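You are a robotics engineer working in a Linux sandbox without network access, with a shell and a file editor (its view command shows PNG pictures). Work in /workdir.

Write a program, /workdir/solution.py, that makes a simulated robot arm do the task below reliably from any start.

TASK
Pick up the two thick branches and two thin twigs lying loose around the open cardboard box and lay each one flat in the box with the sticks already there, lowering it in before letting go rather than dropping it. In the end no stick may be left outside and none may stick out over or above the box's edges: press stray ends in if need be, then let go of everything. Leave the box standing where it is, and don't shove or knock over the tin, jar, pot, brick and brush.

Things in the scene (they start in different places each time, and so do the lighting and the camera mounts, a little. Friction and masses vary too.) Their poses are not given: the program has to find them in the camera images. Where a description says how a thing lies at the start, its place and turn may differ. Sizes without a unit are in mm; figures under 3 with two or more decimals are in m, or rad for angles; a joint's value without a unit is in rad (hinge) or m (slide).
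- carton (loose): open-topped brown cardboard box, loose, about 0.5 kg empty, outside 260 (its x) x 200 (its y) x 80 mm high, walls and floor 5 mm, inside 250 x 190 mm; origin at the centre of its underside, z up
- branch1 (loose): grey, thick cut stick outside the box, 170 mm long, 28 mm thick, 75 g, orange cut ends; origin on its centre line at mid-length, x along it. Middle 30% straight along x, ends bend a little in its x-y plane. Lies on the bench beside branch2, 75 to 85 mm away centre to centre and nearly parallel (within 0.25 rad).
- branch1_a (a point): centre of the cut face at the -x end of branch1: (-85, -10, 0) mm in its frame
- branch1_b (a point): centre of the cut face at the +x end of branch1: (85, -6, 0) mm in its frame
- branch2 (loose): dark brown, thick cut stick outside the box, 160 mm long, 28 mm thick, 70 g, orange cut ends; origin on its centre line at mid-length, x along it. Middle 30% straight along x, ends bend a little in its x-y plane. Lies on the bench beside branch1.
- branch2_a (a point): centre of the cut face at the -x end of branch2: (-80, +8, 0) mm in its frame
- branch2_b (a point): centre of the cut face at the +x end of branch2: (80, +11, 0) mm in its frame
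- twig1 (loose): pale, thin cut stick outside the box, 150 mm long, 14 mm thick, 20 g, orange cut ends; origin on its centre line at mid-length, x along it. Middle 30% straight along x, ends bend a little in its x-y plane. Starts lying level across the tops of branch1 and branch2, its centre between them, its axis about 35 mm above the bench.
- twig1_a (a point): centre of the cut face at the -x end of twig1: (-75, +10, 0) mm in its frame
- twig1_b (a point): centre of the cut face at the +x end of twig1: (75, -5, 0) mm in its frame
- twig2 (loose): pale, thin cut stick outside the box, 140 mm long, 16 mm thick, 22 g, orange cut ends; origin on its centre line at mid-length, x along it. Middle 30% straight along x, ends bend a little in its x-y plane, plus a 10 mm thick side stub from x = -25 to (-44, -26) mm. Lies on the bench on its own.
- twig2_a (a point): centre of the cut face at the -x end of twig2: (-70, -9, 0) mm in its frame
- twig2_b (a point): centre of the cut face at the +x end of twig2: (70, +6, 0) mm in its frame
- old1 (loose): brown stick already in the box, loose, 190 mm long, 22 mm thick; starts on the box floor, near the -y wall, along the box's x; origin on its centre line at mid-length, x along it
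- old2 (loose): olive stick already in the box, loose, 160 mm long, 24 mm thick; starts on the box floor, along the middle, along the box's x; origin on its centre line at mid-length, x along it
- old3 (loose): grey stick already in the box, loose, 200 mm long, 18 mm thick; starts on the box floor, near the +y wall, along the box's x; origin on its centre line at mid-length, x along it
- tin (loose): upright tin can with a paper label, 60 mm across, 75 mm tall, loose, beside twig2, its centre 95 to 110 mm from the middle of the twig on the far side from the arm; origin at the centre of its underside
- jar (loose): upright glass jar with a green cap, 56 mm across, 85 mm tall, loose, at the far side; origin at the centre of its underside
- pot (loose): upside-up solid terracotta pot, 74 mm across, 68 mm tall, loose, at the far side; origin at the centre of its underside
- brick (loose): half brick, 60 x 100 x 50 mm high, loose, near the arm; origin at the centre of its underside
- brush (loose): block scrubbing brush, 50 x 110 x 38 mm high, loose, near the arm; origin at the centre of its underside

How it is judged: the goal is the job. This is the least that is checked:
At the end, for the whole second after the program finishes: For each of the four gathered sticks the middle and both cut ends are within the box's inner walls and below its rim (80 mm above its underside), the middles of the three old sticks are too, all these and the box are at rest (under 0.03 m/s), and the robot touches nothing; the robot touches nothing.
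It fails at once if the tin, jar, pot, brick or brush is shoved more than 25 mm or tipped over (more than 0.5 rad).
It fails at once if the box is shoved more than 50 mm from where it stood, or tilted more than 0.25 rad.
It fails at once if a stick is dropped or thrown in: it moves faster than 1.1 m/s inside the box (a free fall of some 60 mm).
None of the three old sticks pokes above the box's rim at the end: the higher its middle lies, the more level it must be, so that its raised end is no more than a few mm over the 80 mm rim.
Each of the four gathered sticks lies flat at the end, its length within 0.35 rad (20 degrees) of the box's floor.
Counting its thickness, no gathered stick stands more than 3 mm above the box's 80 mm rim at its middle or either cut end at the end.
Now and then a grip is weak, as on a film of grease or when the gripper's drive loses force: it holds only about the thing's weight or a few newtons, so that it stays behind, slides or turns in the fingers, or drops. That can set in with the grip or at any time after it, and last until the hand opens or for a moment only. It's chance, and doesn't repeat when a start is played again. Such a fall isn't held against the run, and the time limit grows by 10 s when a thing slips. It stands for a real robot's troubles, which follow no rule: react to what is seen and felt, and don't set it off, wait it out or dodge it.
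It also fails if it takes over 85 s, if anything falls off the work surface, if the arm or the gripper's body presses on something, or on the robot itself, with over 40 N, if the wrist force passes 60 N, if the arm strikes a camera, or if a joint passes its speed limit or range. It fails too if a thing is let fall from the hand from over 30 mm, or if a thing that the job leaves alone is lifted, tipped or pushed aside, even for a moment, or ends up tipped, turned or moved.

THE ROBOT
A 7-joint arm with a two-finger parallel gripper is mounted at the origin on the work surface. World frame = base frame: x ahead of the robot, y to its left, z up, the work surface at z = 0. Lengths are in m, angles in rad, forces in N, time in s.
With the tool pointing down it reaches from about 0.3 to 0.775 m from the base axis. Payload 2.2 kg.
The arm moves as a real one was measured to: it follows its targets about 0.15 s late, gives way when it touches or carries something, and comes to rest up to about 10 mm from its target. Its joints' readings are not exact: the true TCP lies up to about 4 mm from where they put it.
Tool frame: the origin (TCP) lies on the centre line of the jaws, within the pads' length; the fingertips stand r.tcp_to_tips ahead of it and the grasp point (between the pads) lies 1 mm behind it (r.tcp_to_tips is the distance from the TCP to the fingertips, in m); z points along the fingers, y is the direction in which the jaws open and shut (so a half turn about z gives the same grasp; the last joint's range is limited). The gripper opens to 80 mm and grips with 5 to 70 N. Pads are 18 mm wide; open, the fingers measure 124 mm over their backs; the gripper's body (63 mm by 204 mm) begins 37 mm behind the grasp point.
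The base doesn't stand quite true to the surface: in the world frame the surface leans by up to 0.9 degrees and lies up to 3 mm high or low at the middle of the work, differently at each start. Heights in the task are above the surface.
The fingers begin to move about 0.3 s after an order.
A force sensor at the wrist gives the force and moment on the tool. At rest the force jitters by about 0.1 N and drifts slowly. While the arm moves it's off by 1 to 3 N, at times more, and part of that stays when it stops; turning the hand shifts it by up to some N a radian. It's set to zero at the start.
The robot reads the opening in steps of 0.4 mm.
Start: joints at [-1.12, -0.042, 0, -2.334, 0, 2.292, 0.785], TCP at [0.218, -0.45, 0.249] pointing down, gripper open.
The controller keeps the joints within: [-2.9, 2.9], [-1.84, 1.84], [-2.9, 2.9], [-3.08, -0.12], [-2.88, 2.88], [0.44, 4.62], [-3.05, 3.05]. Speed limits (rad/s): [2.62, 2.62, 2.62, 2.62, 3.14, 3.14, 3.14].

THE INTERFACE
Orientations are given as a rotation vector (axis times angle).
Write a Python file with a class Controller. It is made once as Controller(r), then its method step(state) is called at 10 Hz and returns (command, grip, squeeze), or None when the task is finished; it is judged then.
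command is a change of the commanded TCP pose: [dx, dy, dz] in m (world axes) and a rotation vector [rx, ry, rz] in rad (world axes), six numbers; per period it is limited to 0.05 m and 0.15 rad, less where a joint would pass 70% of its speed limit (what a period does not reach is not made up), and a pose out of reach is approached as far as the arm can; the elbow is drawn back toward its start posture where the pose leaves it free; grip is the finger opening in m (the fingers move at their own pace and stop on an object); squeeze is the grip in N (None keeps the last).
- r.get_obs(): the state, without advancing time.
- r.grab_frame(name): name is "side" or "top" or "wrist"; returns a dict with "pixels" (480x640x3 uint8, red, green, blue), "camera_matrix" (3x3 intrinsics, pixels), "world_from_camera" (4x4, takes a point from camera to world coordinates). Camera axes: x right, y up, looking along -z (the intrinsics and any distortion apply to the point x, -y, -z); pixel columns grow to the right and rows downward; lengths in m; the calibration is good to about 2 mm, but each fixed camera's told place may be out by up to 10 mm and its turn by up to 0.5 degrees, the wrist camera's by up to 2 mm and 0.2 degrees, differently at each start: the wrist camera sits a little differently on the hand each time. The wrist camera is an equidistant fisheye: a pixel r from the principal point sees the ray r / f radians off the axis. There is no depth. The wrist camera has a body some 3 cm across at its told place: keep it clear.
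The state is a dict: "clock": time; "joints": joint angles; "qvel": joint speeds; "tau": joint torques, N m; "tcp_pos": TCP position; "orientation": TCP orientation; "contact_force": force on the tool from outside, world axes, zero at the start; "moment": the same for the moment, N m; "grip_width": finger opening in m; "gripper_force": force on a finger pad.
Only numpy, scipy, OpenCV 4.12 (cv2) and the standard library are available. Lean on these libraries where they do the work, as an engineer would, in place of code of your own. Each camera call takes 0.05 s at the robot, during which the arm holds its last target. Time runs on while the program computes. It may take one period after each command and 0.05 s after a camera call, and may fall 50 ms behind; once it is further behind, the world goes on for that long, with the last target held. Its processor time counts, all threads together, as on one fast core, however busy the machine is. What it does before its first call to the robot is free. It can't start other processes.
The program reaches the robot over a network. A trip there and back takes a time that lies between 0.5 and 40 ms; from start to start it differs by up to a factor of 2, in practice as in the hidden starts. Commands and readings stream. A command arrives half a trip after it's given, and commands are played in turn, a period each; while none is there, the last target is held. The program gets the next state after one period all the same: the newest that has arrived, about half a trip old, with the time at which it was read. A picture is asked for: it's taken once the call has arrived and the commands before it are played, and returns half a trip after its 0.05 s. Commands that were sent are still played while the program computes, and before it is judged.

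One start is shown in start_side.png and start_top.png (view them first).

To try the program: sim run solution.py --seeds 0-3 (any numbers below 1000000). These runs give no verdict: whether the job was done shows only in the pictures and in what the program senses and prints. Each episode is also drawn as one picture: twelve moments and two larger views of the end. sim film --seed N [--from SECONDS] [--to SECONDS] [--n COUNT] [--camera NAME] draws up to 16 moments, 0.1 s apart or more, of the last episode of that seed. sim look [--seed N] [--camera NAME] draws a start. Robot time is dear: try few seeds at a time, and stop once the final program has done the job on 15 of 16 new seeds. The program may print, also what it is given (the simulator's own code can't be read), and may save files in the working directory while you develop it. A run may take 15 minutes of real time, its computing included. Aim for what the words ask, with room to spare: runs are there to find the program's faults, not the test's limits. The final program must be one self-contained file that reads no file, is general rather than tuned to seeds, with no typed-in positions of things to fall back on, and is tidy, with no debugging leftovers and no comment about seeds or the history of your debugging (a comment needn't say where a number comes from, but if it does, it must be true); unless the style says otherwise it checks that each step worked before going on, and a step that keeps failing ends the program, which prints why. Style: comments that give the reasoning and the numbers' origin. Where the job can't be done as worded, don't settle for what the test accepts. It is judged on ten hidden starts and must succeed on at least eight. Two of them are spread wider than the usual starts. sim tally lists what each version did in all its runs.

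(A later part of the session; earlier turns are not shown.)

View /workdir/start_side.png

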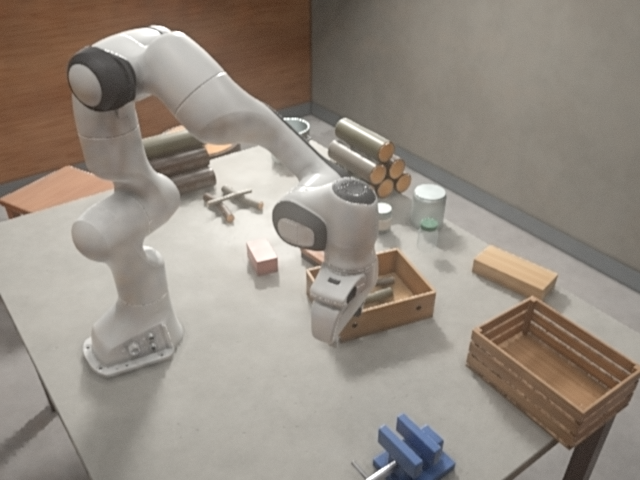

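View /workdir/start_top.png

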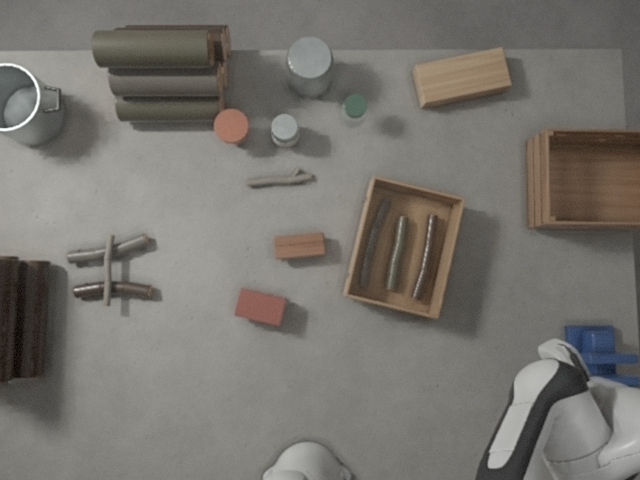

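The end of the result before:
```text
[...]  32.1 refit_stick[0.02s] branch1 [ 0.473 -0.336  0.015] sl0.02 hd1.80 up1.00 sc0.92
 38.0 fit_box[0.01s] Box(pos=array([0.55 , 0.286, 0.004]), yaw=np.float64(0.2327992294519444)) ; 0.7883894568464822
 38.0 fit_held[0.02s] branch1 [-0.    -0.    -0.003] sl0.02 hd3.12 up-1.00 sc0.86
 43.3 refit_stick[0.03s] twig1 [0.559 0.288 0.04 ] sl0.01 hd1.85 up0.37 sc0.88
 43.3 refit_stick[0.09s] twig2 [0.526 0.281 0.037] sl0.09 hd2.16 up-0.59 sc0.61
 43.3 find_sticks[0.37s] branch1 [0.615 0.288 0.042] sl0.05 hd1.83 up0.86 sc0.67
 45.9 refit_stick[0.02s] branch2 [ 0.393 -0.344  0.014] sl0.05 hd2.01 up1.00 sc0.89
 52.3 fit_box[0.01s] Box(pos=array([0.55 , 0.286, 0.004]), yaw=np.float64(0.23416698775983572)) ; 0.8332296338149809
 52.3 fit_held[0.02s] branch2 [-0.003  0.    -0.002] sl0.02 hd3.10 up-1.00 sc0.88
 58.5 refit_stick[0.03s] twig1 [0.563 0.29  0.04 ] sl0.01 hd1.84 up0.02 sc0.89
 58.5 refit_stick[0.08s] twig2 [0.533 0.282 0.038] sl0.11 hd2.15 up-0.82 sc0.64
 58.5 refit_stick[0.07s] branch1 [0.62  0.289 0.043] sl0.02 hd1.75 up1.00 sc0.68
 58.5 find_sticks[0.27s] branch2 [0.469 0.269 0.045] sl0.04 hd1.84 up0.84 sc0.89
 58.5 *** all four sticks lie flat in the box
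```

```bash
cd /workdir; cat > dev/ends.py <<'E'
# final box view (with fits) + final top view per recorded run
from lib import *
ims=[]
for k in sys.argv[1:]:
    R=load(k); last=[c for c in R['calls'] if isinstance(c[1][0],list)]
    t=last[-1][3]; v=de(R,last[-1][1][0][0])
    for name,a,o,tt in last:
        if tt==t:
            o=de(R,o)
            for s in (o if isinstance(o,list) else [o]): draw(v,s)
    cv2.putText(v.im,k,(5,470),0,0.8,(0,255,255),2)
    ims.append(v.im)
    if len(sys.argv)<=5: ims.append(cv2.applyColorMap(np.uint8(np.clip(np.nan_to_num(v.layers[...,0])*200+40,0,255)),cv2.COLORMAP_TURBO))
mosaic(ims,4,f=.75)
E
python3 dev/ends.py 52786 29190 61412 59234; cp pics/c.png pics/d.png; python3 dev/show.py 52786 9 61
```

View /workdir/pics/d.png

View /workdir/pics/c.png

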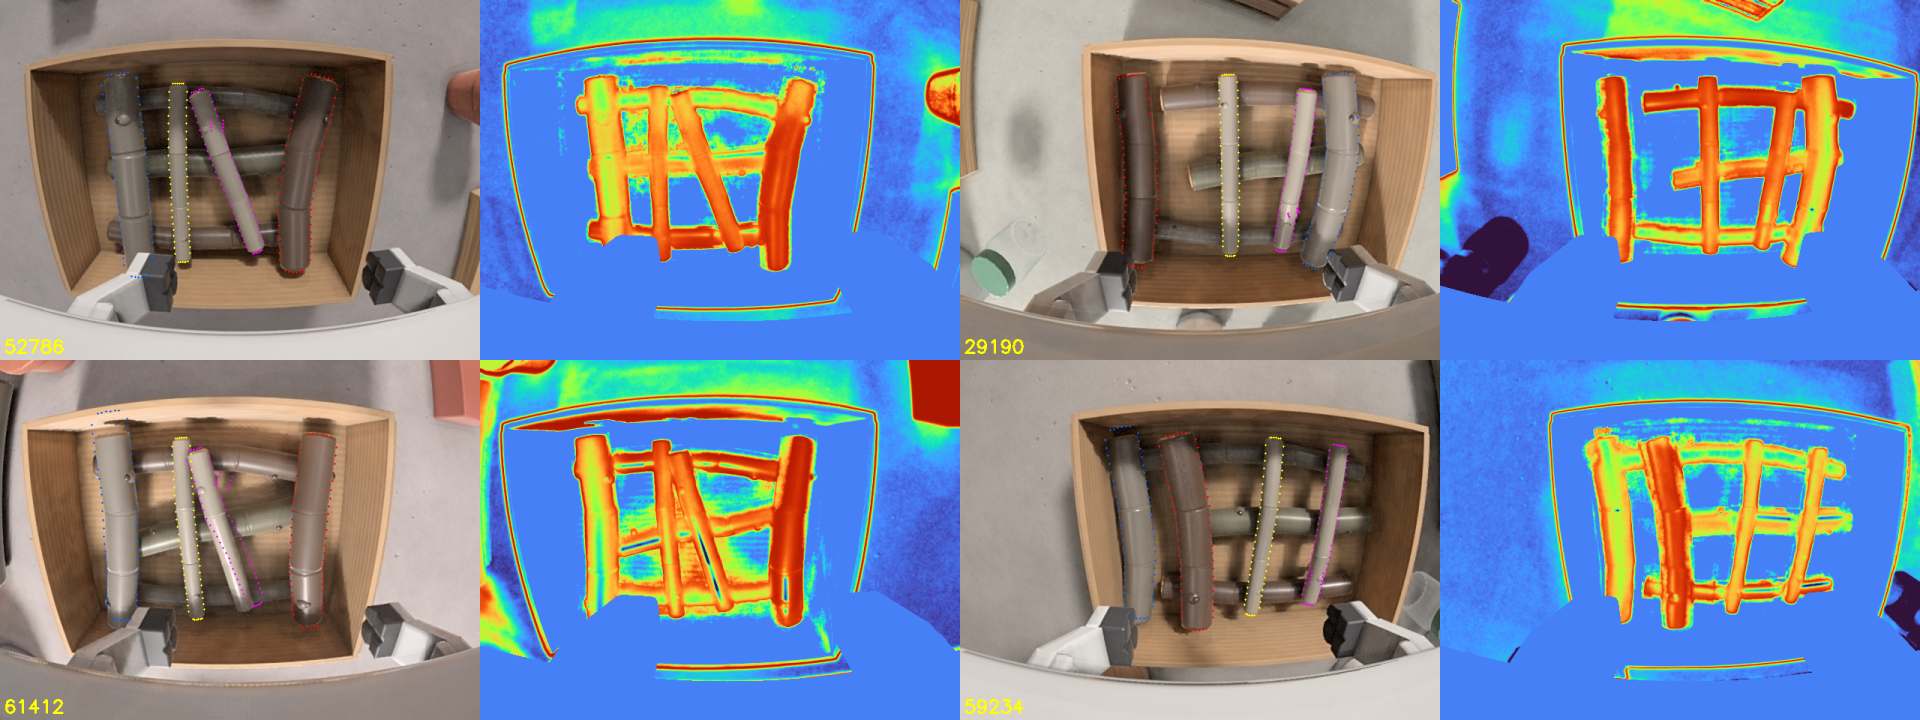

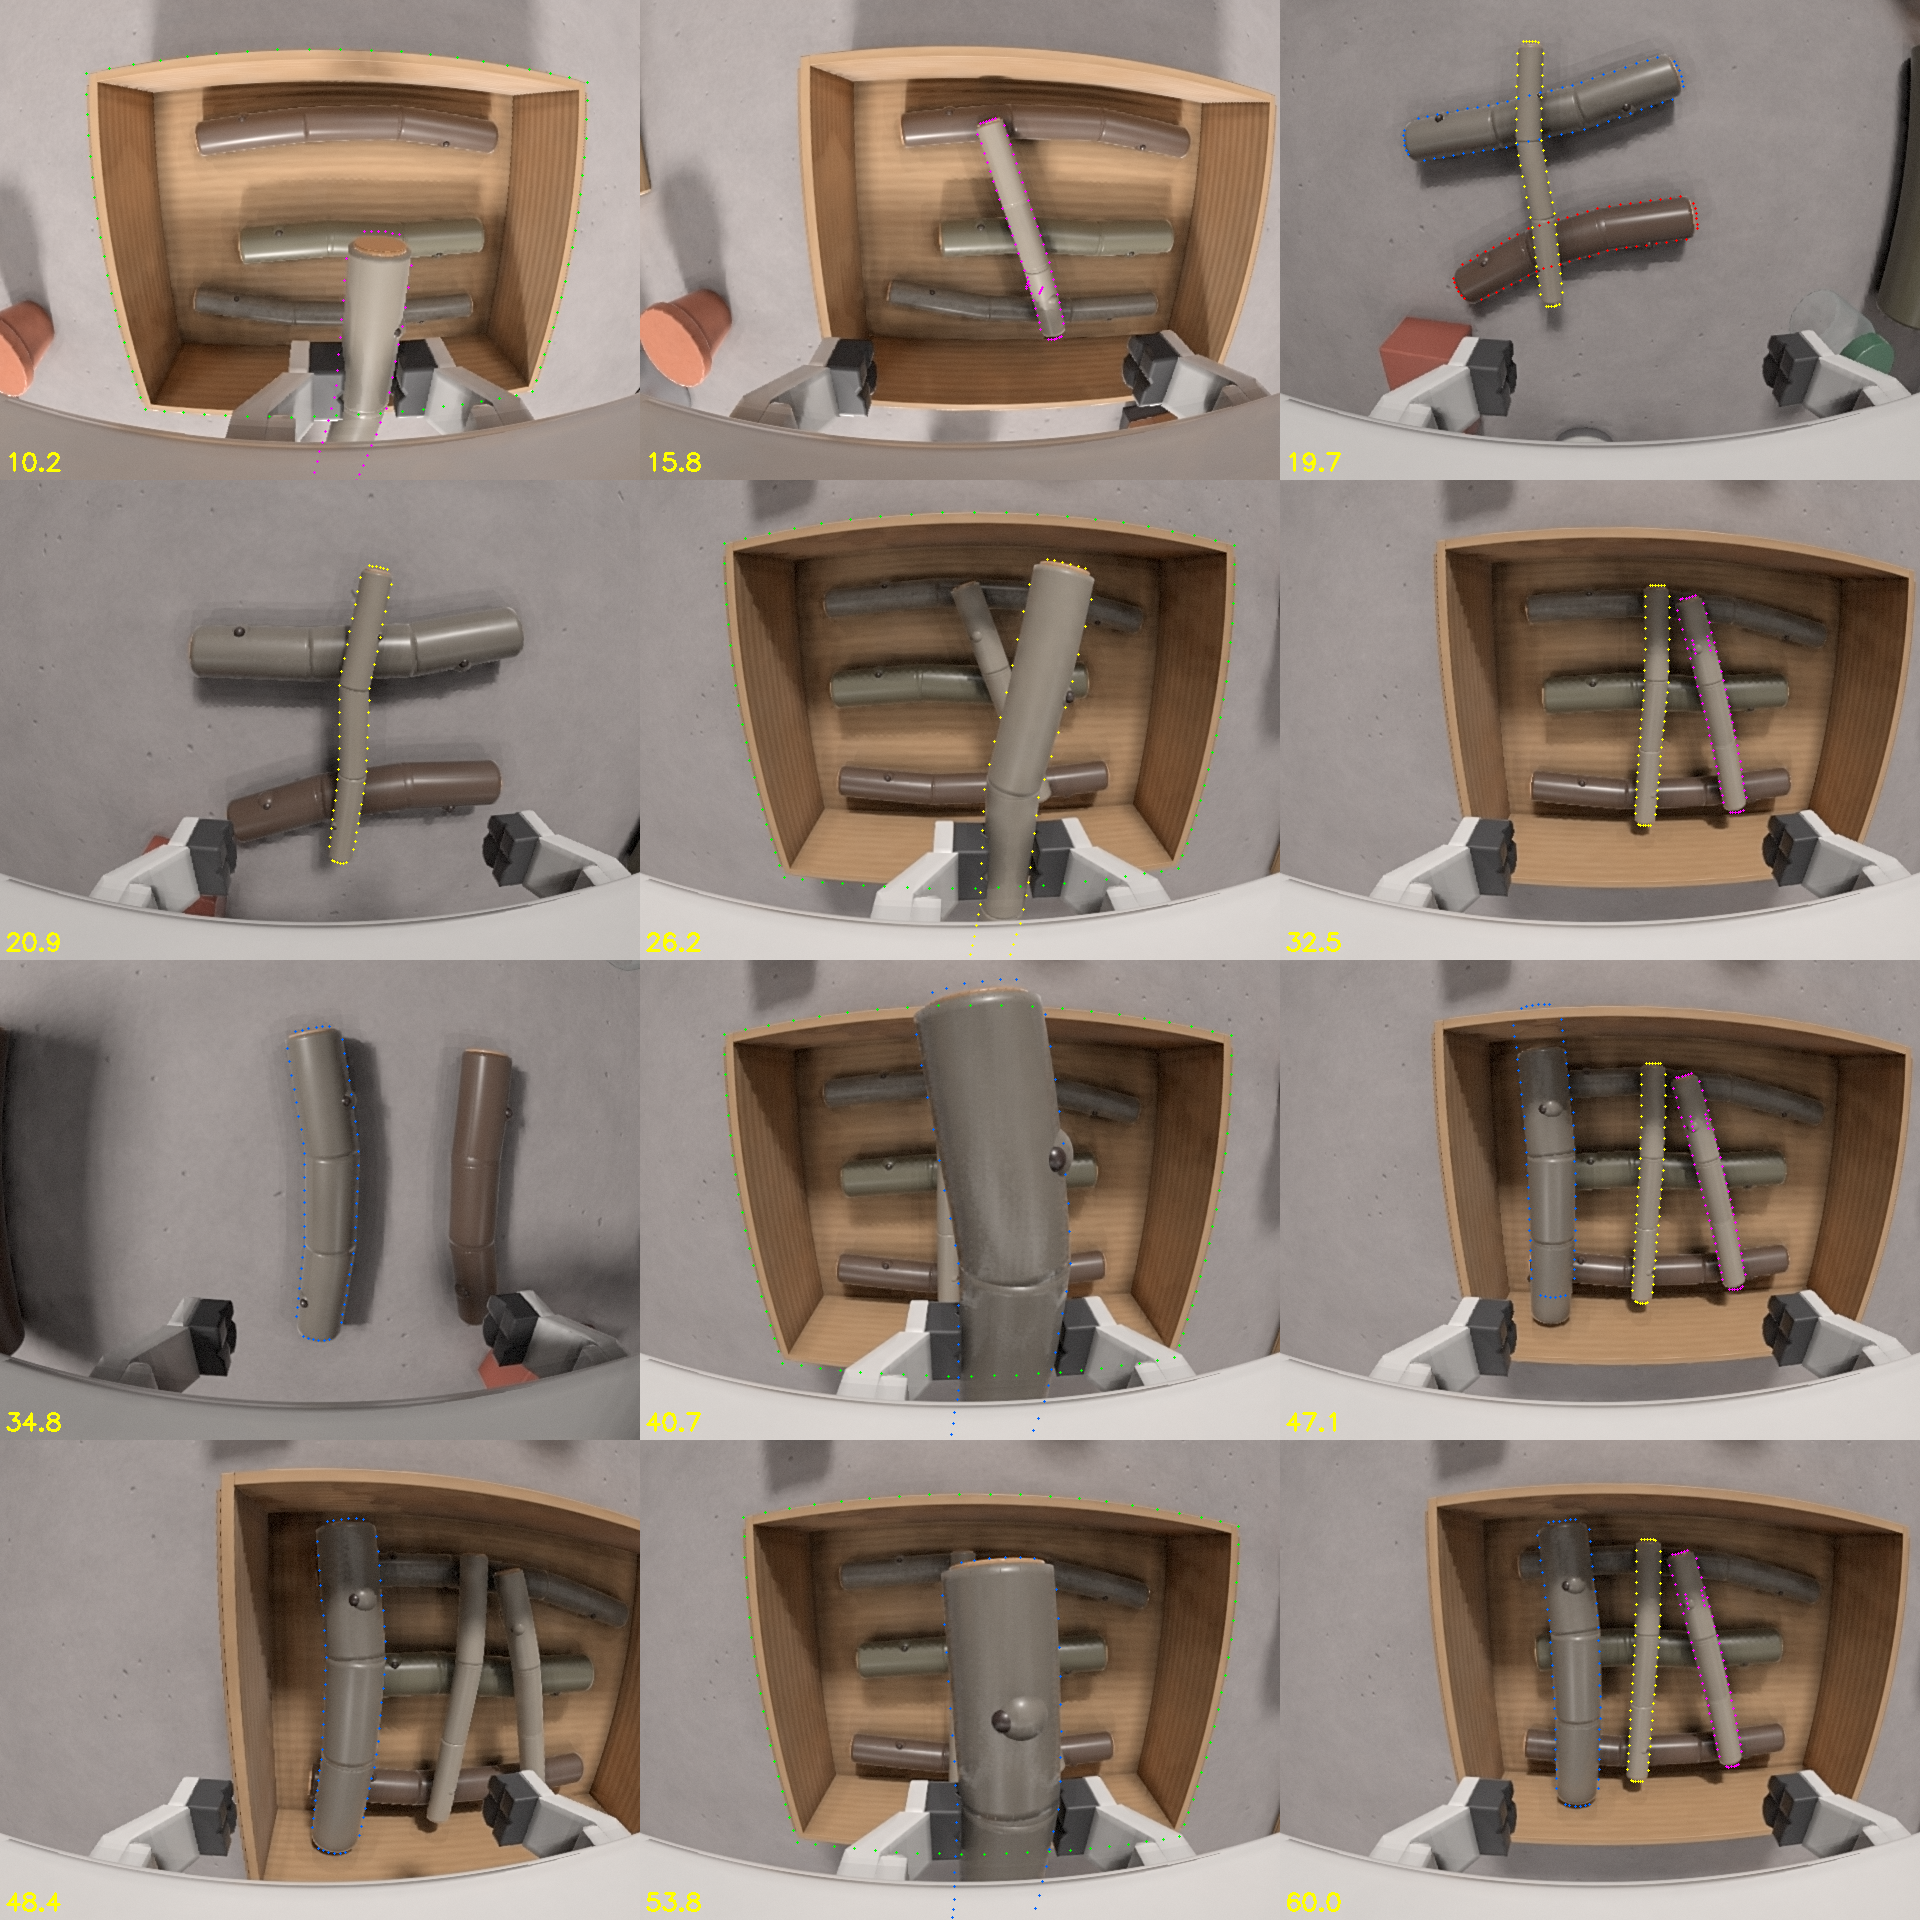

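```bash
cd /workdir; PYTHONPATH=dev python3 - <<'E'
from ed import *
e=Ed()
e.between("            # This ratio measures up to","            self.hidden =",'''            # The ratio measures up to 0.10 on bark and from 0.15 on cardboard and cut ends;
            # overexposed cardboard loses its yellow, but keeps a tint that no bark reaches.
            yellow = np.log((green + 36) / (blue + 36))
            self.cardboard = np.clip(np.maximum((yellow - 0.105) / 0.055, (self.tint - 0.3) / 0.1), 0, 1)
            bark = np.tanh(self.tint / 0.11) * (1 - self.cardboard)
            # Where cardboard blurs into bench a thin line of bark colour appears; open it away.
            square = np.ones((9, 9))
            border = cv2.dilate(cv2.erode(self.cardboard, square), square, iterations=3) > 0.5
            bark = np.where(border, cv2.morphologyEx(bark, cv2.MORPH_OPEN, square), bark)
''')
e.between("    def holds(self","# ---------------------------------------------------------------- the hand",'''    def holds(self, stick):
        """Whether the stick lies as the job asks, with a margin on the 0.35 rad that is allowed.

        With its middle inside and all of it below the rim, its ends must be inside too.
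        """
        return (self.outside(stick.pos) < 0 and stick.slope() < 0.29
                and stick.spine()[:21, 2].max() + stick.kind.radius < self.pos[2] + BOX_RIM)

    def could_be_old(self, stick):
        """Whether the stick lies as the old ones do: on the floor, along the box."""
        return (self.outside(stick.pos) < 0 and stick.pos[2] < self.pos[2] + BED
                and abs(wrap(heading(stick.direction()) - self.yaw, np.pi)) < 0.5)


''')
e.rep('''            R = Rotation.from_euler("ZX", [yaw + turn, roll]).as_matrix()
''','''            R = Rotation.from_euler("ZX", [yaw + turn, roll]).as_matrix()
            if expected:        # a stripe's middle is vague, and a laid stick rolls but won't slide
                pos = pos + R[:, 0] * ((expected.pos - pos) @ R[:, 0])
''')
e.rep("def find_sticks(views, centre, kinds, known, fallen, expected=None):","def find_sticks(views, centre, kinds, known, fallen, expected=None, plausible=lambda stick: True):")
e.rep("    the surroundings of a pose.\n","    the surroundings of a pose, and `plausible` can rule fits out.\n")
e.rep('''            if any(stick.same_as(other, view.eye) for other in known) or (
                    expected and stick.direction() @ expected.direction() < 0.75):
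                continue
            rough.append(search_stick(views, stick, prior * [1, 0.3, 1, 1, 1, 0.6], pos, rot_z(yaw)))
''','''            if is_new(stick) and (not expected or stick.direction() @ expected.direction() > 0.75):
                rough.append(search_stick(views, stick, prior * [1, 0.3, 1, 1, 1, 0.6], pos, rot_z(yaw)))
        rough = [stick for stick in rough if plausible(stick)]
''')
e.rep('''fit.score > GOOD_FIT
                                 and not any(fit.same_as(other, view.eye) for other in known)])''','''fit.score > GOOD_FIT and is_new(fit) and plausible(fit)])''')
e.rep('''    options = []
    for kind in kinds:''','''
    def is_new(stick):
        return not any(stick.same_as(other, view.eye) for other in known)

    options = []
    for kind in kinds:''')
e.rep('''# Priors on a stick's pose''','''def rim_crossing(view, box):
    """A point where something covers the rim (10 mm of it without cardboard's tint), or None."""
    tint = np.where(view.hidden, np.nan, view.tint)
    lines = np.array([rim_points(box, inset, 60)[0] for inset in (-0.002, 0.001, 0.004, 0.007)])
    covered = view.read(tint, lines).max(0) < 0.2
    runs = np.flatnonzero(np.convolve(covered, np.ones(3), "same") == 3)
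    return lines[2, runs[0]] if len(runs) else None


# Priors on a stick's pose''')

e.between("    kind = stick.kind\n    s, skew","    def swung",'''    kind, limit = stick.kind, int((stick.kind.length / 2 - 0.015) / 0.007)
    s, skew, side, roll, follow, flip = combinations(
        np.arange(-limit, limit + 1) * 0.007, np.arange(-7, 8) * 0.125, np.arange(-2, 3) * 0.011,
        [-0.2, 0, 0.2], [1, 0] if stick.slope() > 0.15 else [0], [0, np.pi]).T
    point, tangent = stick.pos + kind.centre(s) @ stick.R.T, kind.tangent(s) @ stick.R.T
    yaw = wrist_yaw(heading(tangent) + skew + flip, point)
    pitch = follow * np.cos(flip) * np.clip(-np.arcsin(tangent[:, 2]), -0.6, 0.6)
    # The skewed stick's width between the 20 mm fingers, and 10 mm to spare on each side.
    opening = (2 * kind.radius + 0.02 * abs(np.sin(skew))) / np.cos(skew) + 2 * abs(side) + 0.02
    pos = point + side[:, None] * np.stack([-np.sin(yaw), np.cos(yaw), 0 * yaw], -1)
    poses = np.c_[pos, yaw, pitch, roll]
    cost = ((s / (0.012 if kind.thick else 0.018)) ** 2 + (skew / 0.4) ** 2 + (side / 0.012) ** 2
            + (roll / 0.12) ** 2 + 10 * stick.slope() * (1 - follow) + 0.3 * abs(yaw - hand_yaw))
    reach = np.linalg.norm(pos[:, :2], axis=-1)
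    cost[(opening > OPEN) | (reach < REACH[0]) | (reach > REACH[1])] = np.nan
    spread = finger_points(1.0) - finger_points(0.0)
    floor = min(bench_z, stick.spine()[:, 2].min() - kind.radius) - 0.003
    # A stick that already touches something is only kept from swinging further into it.
    resting = min(0.008, scene.distance(stick.spine(), box, bench_z).min() - kind.radius)

''')
e.rep('''                   + shortfall(stick_distance(fingers, [stick]), 0.006))
        return np.where((fixed.min(-1) > 0.004) & (swing.min(-1) > 0), penalty, np.inf)''','''                   + shortfall(stick_distance(hand, [stick]), 0.006))
        free = (fixed.min(-1) > 0.004) & (swing.min(-1) > 0) & (hand[..., 2].min(-1) > floor)
        return np.where(free, penalty, np.inf)''')
e.between("    Twigs aim for 21","    fingers = finger_points(2",'''    Twigs aim for 19 mm and branches for 65 mm either side of the middle: that leaves a
    finger's room between neighbours and keeps all on the old sticks. Off the middle the hand
    rolls a little, which lifts the end of its body over the near wall. A bowed branch that
    rests on its ends rolls towards its belly, so that should face the middle of the box.
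    """
    kind = held.kind
    x, skew, roll, raised, flip = combinations(
        np.arange(-0.088, 0.089, 0.004), [-0.5, -0.3, -0.15, 0, 0.15, 0.3, 0.5],
        np.arange(-4, 5) * 0.06, [0, 0.016, 0.028], [0, np.pi]).T
    # The hand's pitch takes up 0.3 rad of any tilt in the fingers; the stick pivots through
    # the rest as its low end touches down.
    along = held.direction() * np.sign(held.direction()[0])
    tilt = np.arcsin(along[2])
    pitch = np.clip(-tilt, -0.3, 0.3)
    held = Stick(kind, *held.nudged(np.array([0, 0, 0, 0, tilt + pitch, 0]), np.zeros(3), np.eye(3)))
    target = box.pos + x[:, None] * rot_z(box.yaw)[:, 0]
    yaw = wrist_yaw(box.yaw + np.pi / 2 + flip + skew + heading(along), target)
    poses = np.c_[target, np.nan_to_num(yaw), np.full(len(x), pitch), roll]
    R = tool_axes(poses)
    spine = held.spine() @ np.swapaxes(R, -1, -2)
    chord = (spine[:, 0] + spine[:, 20]) / 2
    belly = (spine[:, 10] - chord) @ rot_z(box.yaw)[:, 0]
    poses[:, :2] -= ((chord + spine[:, 10]) / 2)[:, :2]
    poses[:, 2] += BED + raised + kind.radius - spine[:, 3:18, 2].min(1)
    cost = (((abs(x) - (0.065 if kind.thick else 0.019)) / 0.008) ** 2 + (skew / 0.12) ** 2
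            + (roll / 0.15) ** 2 + 1500 * raised + abs(yaw - hand_yaw) + 5 * (belly * x > 2e-4))
    cost[(np.linalg.norm(poses[:, :2], axis=-1) > REACH[1])
         | (BED + raised + 2 * kind.radius > BOX_RIM - 0.004)] = np.nan
''')
e.rep("TIME_LIMIT = 85.0\nSLIP_BONUS = 10.0\n","")
e.rep('''class Slipped(Retry):
    """The jaws have shut on nothing."""


''','')
e.rep("raise Slipped(","raise Retry(")

e.between("        tries = dict.fromkeys","    def is_done",'''        tries = dict.fromkeys(KINDS, 0)
        while left := [k for k in KINDS if not self.is_done(k) and k not in self.failed]:
            kind = next(iter(self.lost_at), None) or self.next_kind(left)
            if kind is None:
                yield from self.explore([k for k in left if k not in self.sticks])
                continue
            try:
                if kind in self.lost_at:
                    yield from self.recover(kind, self.lost_at.pop(kind))
                    continue
                tries[kind] += 1
                if tries[kind] > TRIES:
                    raise Abandon(f"it isn't in the box after {TRIES} tries")
                yield from self.place((yield from self.pick(kind)))
            except Retry as reason:
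                self.say(f"{kind.name}: {reason}")
                self.lose(kind, self.arm.measured()[0])
            except Abandon as reason:
                self.say(f"{kind.name}: {reason}")
                self.failed[kind] = f"{kind.name}: {reason}"
        if self.failed:
            raise GiveUp("; ".join(self.failed.values()))
        self.say("all four sticks lie flat in the box")

    def lose(self, kind, where):
        self.sticks.pop(kind, None)
        self.lost_at[kind] = where[:2]
        self.arm.holding, self.arm.squeeze = None, SQUEEZE

''')
e.rep('''        self.job = self.run()''','''        self.failed = {}        # kind -> why it was abandoned
        self.job = self.run()''')
e.rep('''class Retry(Exception):''','''class Abandon(Exception):
    """Nothing more can be done for this stick, but the others can still be gathered."""


class Retry(Exception):''')
e.rep('raise GiveUp(f"no room for the hand around {stick.kind.name}")','raise Abandon("there is no room for the hand around it")')
e.between("        for stick in find_sticks([self.look()]","            if not stick.kind.thick",'''
        def plausible(stick):   # not seen too far aside to trust, nor one of the old sticks
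            return np.linalg.norm(stick.pos[:2] - xy) < 0.13 and self.box.outside(stick.pos) > 0.02

        for stick in find_sticks([self.look()], np.r_[xy, self.bench_z(xy)], kinds, known, False,
                                 None, plausible):
            self.sticks[stick.kind] = stick
            self.scene.register(stick)
            self.sites.sort(key=lambda p: stick.plan_gap(p + self.scene.offset(p)) < 0.035)
''')
e.between("        for place in itertools.chain","        # Swing the arm",'''        if (yield from self.search(kind, xy)):
            return
        if self.box.outside(xy) < 0.1 and np.linalg.norm(xy - self.box.pos[:2]) > 0.06:
            if (yield from self.search(kind, self.box.pos[:2])):
                return
''')
e.rep('''raise GiveUp(f"can't find {kind.name} again")''','''raise Abandon("can't find it again; it may lie hidden among the sticks in the box")''')
e.between("        for stick in find_sticks(views, np.r_[xy","        return kind in self.sticks\n",'''        # A stick of the same build that hasn't been found yet must not pass for this one.
        kinds = [k for k in KINDS if k.thick == kind.thick and k not in self.sticks]
        for stick in find_sticks(views, np.r_[xy, self.bench_z(xy)], kinds, self.others(kind), True,
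                                 None, lambda s: not self.box.could_be_old(s)):
            if stick.kind is kind:
                self.sticks[kind] = stick
''')
e.rep('''        yield from arm.set_jaws(0.0)
''','''        yield from arm.set_jaws(0.0)
        if arm.state["grip_width"] > kind.radius and arm.state["gripper_force"] < SQUEEZE / 2:
            self.say(f"{kind.name}: the grip is weak, gripping again")
            yield from arm.set_jaws(arm.state["grip_width"] + 0.008)
            yield from arm.set_jaws(0.0)
''')
e.between("    def place(self",None,'''    def choose_place(self, held):
        pose = plan_place(held, self.box, self.others(held.kind), self.arm.pose[3])
        if pose is None:
            raise GiveUp(f"there is no room in the box for {held.kind.name}")
        return pose

    def place(self, held):
        """Carry the held stick over the box, lower it until it rests, let go and check it."""
        arm, kind = self.arm, held.kind
        # Arrive crosswise, facing the way that the placing is likely to need.
        yaw = self.choose_place(held)[3]
        yaw += wrap(self.box.yaw + np.pi / 2 - yaw, np.pi)
        for attempt in range(3):
            yield from arm.rise(LOOK_HEIGHT - 0.02)
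            yield from self.hover(self.box.pos[:2], self.box.pos[2] + LOOK_HEIGHT + 0.015 * attempt,
                                  yaw, False)
            view = self.look()
            if not self.measure_box(view):
                continue
            fit = fit_held(view, held)
            if fit.score > 0.35:        # lower than GOOD_FIT, as little of it may be in view
                held = fit
            pose = self.choose_place(held)
            # The hand passes over the rim with the stick's lowest point at least 20 mm above it.
            sag = (held.spine() @ tool_axes(pose)[2]).min() - kind.radius
            above = np.r_[pose[:2], self.box.pos[2] + max(CLOSE_HEIGHT, BOX_RIM + 0.02 - sag), pose[3:]]
            if held.slope() > 0.35:
                self.say(f"{kind.name} has turned in the fingers")
                arm.squeeze = LIGHT_SQUEEZE
            met = yield from arm.lower(above, pose[2] - 0.007, pose[2] + 0.005)
            if not met or arm.measured()[0][2] < pose[2] + 0.015:
                break
            self.say(f"{kind.name} met something on the way into the box")
            arm.squeeze = SQUEEZE
        else:
            raise GiveUp(f"can't lower {kind.name} into the box")
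        laid = held.out_of_frame(*arm.measured())
        arm.holding = None
        yield from arm.set_jaws(arm.state["grip_width"] + 0.012)
        yield from arm.rise(self.box.pos[2] + 0.11)
        arm.opening, arm.squeeze = OPEN, SQUEEZE
        yield from self.inspect_box(laid)

    def inspect_box(self, laid):
        """Measure where the stick just laid and its neighbours have come to rest."""
        views = yield from self.stereo(self.box.pos[:2], self.box.pos[2] + LOOK_HEIGHT + 0.01,
                                       self.box.yaw + np.pi / 2)
        self.update_sticks(views)
        found = find_sticks(views, laid.pos - [0, 0, 0.025], [laid.kind], self.others(laid.kind), True, laid)
        if not found:
            self.say(f"{laid.kind.name} was let go in the box but can't be told from its neighbours")
        self.sticks[laid.kind] = found[0] if found else laid
        # Whatever the fits say, nothing may lie across the rim.
        crossings = [rim_crossing(view, self.box) for view in views]
        if all(point is not None for point in crossings):
            stray = min(self.sticks.values(), key=lambda s: s.plan_gap(crossings[0]))
            if self.box.holds(stray):
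                self.say(f"something lies across the rim near {stray.kind.name}")
                self.lose(stray.kind, crossings[0])
''')
e.save()
E
cat > dev/replay.py <<'E'
from lib import *
names=sys.argv[1].split(',')
for k in sys.argv[2:]:
    R=load(k); box=None
    for name,a,o,t in R['calls']:
        if name=='fit_box': box=de(R,o)[0]
        if name not in names: continue
        a=de(R,a); o=de(R,o); t0=time.process_time(); n=getattr(S,name)(*a); dt=time.process_time()-t0
        f=lambda o:' ; '.join(short(x) for x in (o if isinstance(o,list) else [o])) if name!='fit_box' else '%s %.3f %.2f'%(o[0].pos,o[0].yaw,o[1])
        ex=''
        if name=='find_sticks' and a[4]:
            ex=str([rim_crossing(v,box) for v in a[0]])+' min rim tint '+str([round(float(np.nanmin(v.read(np.where(v.hidden,np.nan,v.tint),np.array([rim_points(box,i,60)[0] for i in (-0.002,0.001,0.004,0.007)])).max(0))),2) for v in a[0]])
        print(k,'%.1f'%t,name,'%.2fs'%dt,f(n),' WAS ',' '.join('%s %.2f'%(x.pos,x.score) for x in (o if isinstance(o,list) else [o])) if name!='fit_box' else '',ex)
E
python3 dev/replay.py find_sticks 52786 29190 61412 59234 | grep rim
```

```text
52786 15.8 find_sticks 0.34s twig2 [ 0.49  -0.251  0.034] sl0.04 hd-1.19 up0.10 sc0.85  WAS  [ 0.49  -0.252  0.037] 0.84 [None, None] min rim tint [0.44, 0.41]
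52786 32.5 find_sticks 0.29s twig1 [ 0.458 -0.261  0.035] sl0.02 hd-1.56 up-0.24 sc0.94  WAS  [ 0.458 -0.26   0.035] 0.91 [None, None] min rim tint [0.36, 0.41]
52786 47.1 find_sticks 0.28s branch1 [ 0.398 -0.263  0.041] sl0.00 hd-1.56 up0.69 sc0.93  WAS  [ 0.397 -0.238  0.041] 0.69 [None, None] min rim tint [0.36, 0.4]
52786 60.0 find_sticks 0.33s branch1 [ 0.416 -0.262  0.041] sl0.01 hd-1.52 up0.67 sc0.90  WAS  [ 0.415 -0.259  0.037] 0.75 [None, None] min rim tint [0.36, 0.4]
52786 73.4 find_sticks 0.30s branch2 [ 0.554 -0.257  0.038] sl0.00 hd-1.61 up0.97 sc0.81  WAS  [ 0.555 -0.254  0.036] 0.85 [None, None] min rim tint [0.4, 0.35]
29190 18.1 find_sticks 0.21s twig1 [ 0.527 -0.36   0.036] sl0.01 hd-1.23 up0.09 sc0.90  WAS  [ 0.527 -0.36   0.037] 0.90 [None, None] min rim tint [0.39, 0.36]
29190 33.8 find_sticks 0.25s twig2 [ 0.478 -0.37   0.036] sl0.10 hd-1.29 up0.89 sc0.92  WAS  [ 0.479 -0.37   0.036] 0.87 [None, None] min rim tint [0.44, 0.44]
29190 48.8 find_sticks 0.32s branch1 [ 0.442 -0.382  0.041] sl0.05 hd1.90 up0.69 sc0.90  WAS  [ 0.442 -0.382  0.041] 0.89 [None, None] min rim tint [0.43, 0.43]
29190 62.7 find_sticks 0.36s branch2 [ 0.598 -0.336  0.026] sl0.07 hd1.78 up-1.00 sc0.72  WAS  [ 0.601 -0.336  0.026] 0.71 [None, None] min rim tint [0.43, 0.41]
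61412 14.7 find_sticks 0.25s twig1 [0.564 0.29  0.039] sl0.01 hd1.84 up0.80 sc0.92  WAS  [0.564 0.289 0.039] 0.88 [None, None] min rim tint [0.45, 0.43]
61412 28.9 find_sticks 0.28s twig2 [0.529 0.284 0.04 ] sl0.06 hd2.15 up-0.06 sc0.84  WAS  [0.531 0.276 0.041] 0.57 [None, None] min rim tint [0.42, 0.45]
61412 43.3 find_sticks 0.29s branch1 [0.612 0.304 0.041] sl0.04 hd1.77 up1.00 sc0.85  WAS  [0.615 0.288 0.042] 0.67 [None, None] min rim tint [0.42, 0.43]
61412 58.5 find_sticks 0.29s branch2 [0.469 0.27  0.044] sl0.03 hd1.84 up0.81 sc0.83  WAS  [0.469 0.269 0.045] 0.89 [None, None] min rim tint [0.4, 0.41]
59234 17.2 find_sticks 0.27s twig1 [0.54  0.216 0.039] sl0.03 hd-1.64 up0.21 sc0.88  WAS  [0.54  0.217 0.04 ] 0.91 [None, None] min rim tint [0.3, 0.33]
59234 31.1 find_sticks 0.36s twig2 [0.594 0.214 0.04 ] sl0.08 hd1.50 up0.37 sc0.80  WAS  [0.595 0.215 0.039] 0.81 [None, None] min rim tint [0.35, 0.31]
59234 44.9 find_sticks 0.30s branch1 [0.445 0.227 0.021] sl0.02 hd1.43 up-1.00 sc0.79  WAS  [0.446 0.234 0.022] 0.82 [None, None] min rim tint [0.32, 0.33]
59234 59.1 find_sticks 0.29s branch2 [0.497 0.223 0.036] sl0.03 hd1.51 up0.52 sc0.86  WAS  [0.497 0.223 0.037] 0.85 [None, None] min rim tint [0.31, 0.16]
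```

```bash
cd /workdir; sed -i 's/^LOOK_HEIGHT = 0.165 .*/LOOK_HEIGHT = 0.175             # TCP height from which all four rims of the box show/; s/arm.rise(LOOK_HEIGHT - 0.02)/arm.rise(CARRY_HEIGHT)/; s/LOOK_HEIGHT + 0.01,/LOOK_HEIGHT,/; s/^CLOSE_HEIGHT = /CARRY_HEIGHT = 0.160            # a stick that tips in the fingers still clears the things\nCLOSE_HEIGHT = /' solution.py
sed -i 's/^    if isinstance(o, dict): return o/    if callable(o): return None/' dev/rec.py
sed -i 's/a=de(R,a); o=de/a=de(R,a); a=a[:6]; o=de/' dev/replay.py
mkdir -p data/old; mv data/run_* data/old; python3 dev/mk.py; time sim run dev/run.py --seeds 6-13 | grep -v drawn
```

```text
seed 6: ran (63.36 s, 2.46 s of it while the program computed)
  peaks (forces smoothed over 0.04 s; joint_speed as a share of its limit): {'wrist_N': 5.11, 'joint_speed': 0.51}
  printed:
     61.7 s  all four sticks lie flat in the box
    rec 39026
seed 7: ran (58.91 s, 2.8 s of it while the program computed)
  peaks (forces smoothed over 0.04 s; joint_speed as a share of its limit): {'wrist_N': 5.46, 'joint_speed': 0.51}
  printed:
     57.1 s  all four sticks lie flat in the box
    rec 09472
seed 8: ran (67.43 s, 3.17 s of it while the program computed)
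  peaks (forces smoothed over 0.04 s; joint_speed as a share of its limit): {'wrist_N': 9.1, 'joint_speed': 0.55}
  printed:
     65.6 s  all four sticks lie flat in the box
    rec 38185
seed 9: ran (65.9 s, 2.98 s of it while the program computed)
  peaks (forces smoothed over 0.04 s; joint_speed as a share of its limit): {'wrist_N': 4.86, 'joint_speed': 0.59}
  printed:
     27.9 s  twig2 has turned in the fingers
     64.2 s  all four sticks lie flat in the box
    rec 08121
seed 10: ran (59.45 s, 2.7 s of it while the program computed)
  peaks (forces smoothed over 0.04 s; joint_speed as a share of its limit): {'wrist_N': 6.53, 'joint_speed': 0.56}
  printed:
     19.1 s  twig2: there is no room for the hand around it
     42.1 s  branch2: it slipped from the fingers
     57.8 s  giving up: twig2: there is no room for the hand around it
    rec 52184
seed 11: ran (71.48 s, 3.37 s of it while the program computed)
  peaks (forces smoothed over 0.04 s; joint_speed as a share of its limit): {'wrist_N': 8.02, 'joint_speed': 0.51}
  printed:
     25.9 s  twig2 has turned in the fingers
     30.4 s  twig2: it slipped from the fingers
     69.7 s  all four sticks lie flat in the box
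    rec 33027
seed 12: ran (66.36 s, 3.05 s of it while the program computed)
  peaks (forces smoothed over 0.04 s; joint_speed as a share of its limit): {'wrist_N': 4.89, 'joint_speed': 0.46}
  printed:
     64.7 s  all four sticks lie flat in the box
    rec 12470
seed 13: ran (60.37 s, 2.58 s of it while the program computed)
  peaks (forces smoothed over 0.04 s; joint_speed as a share of its limit): {'wrist_N': 5.2, 'joint_speed': 0.49}
  printed:
     58.6 s  all four sticks lie flat in the box
    rec 05119
8 run

real	3m21.574s
user	0m0.030s
sys	0m0.012s
```

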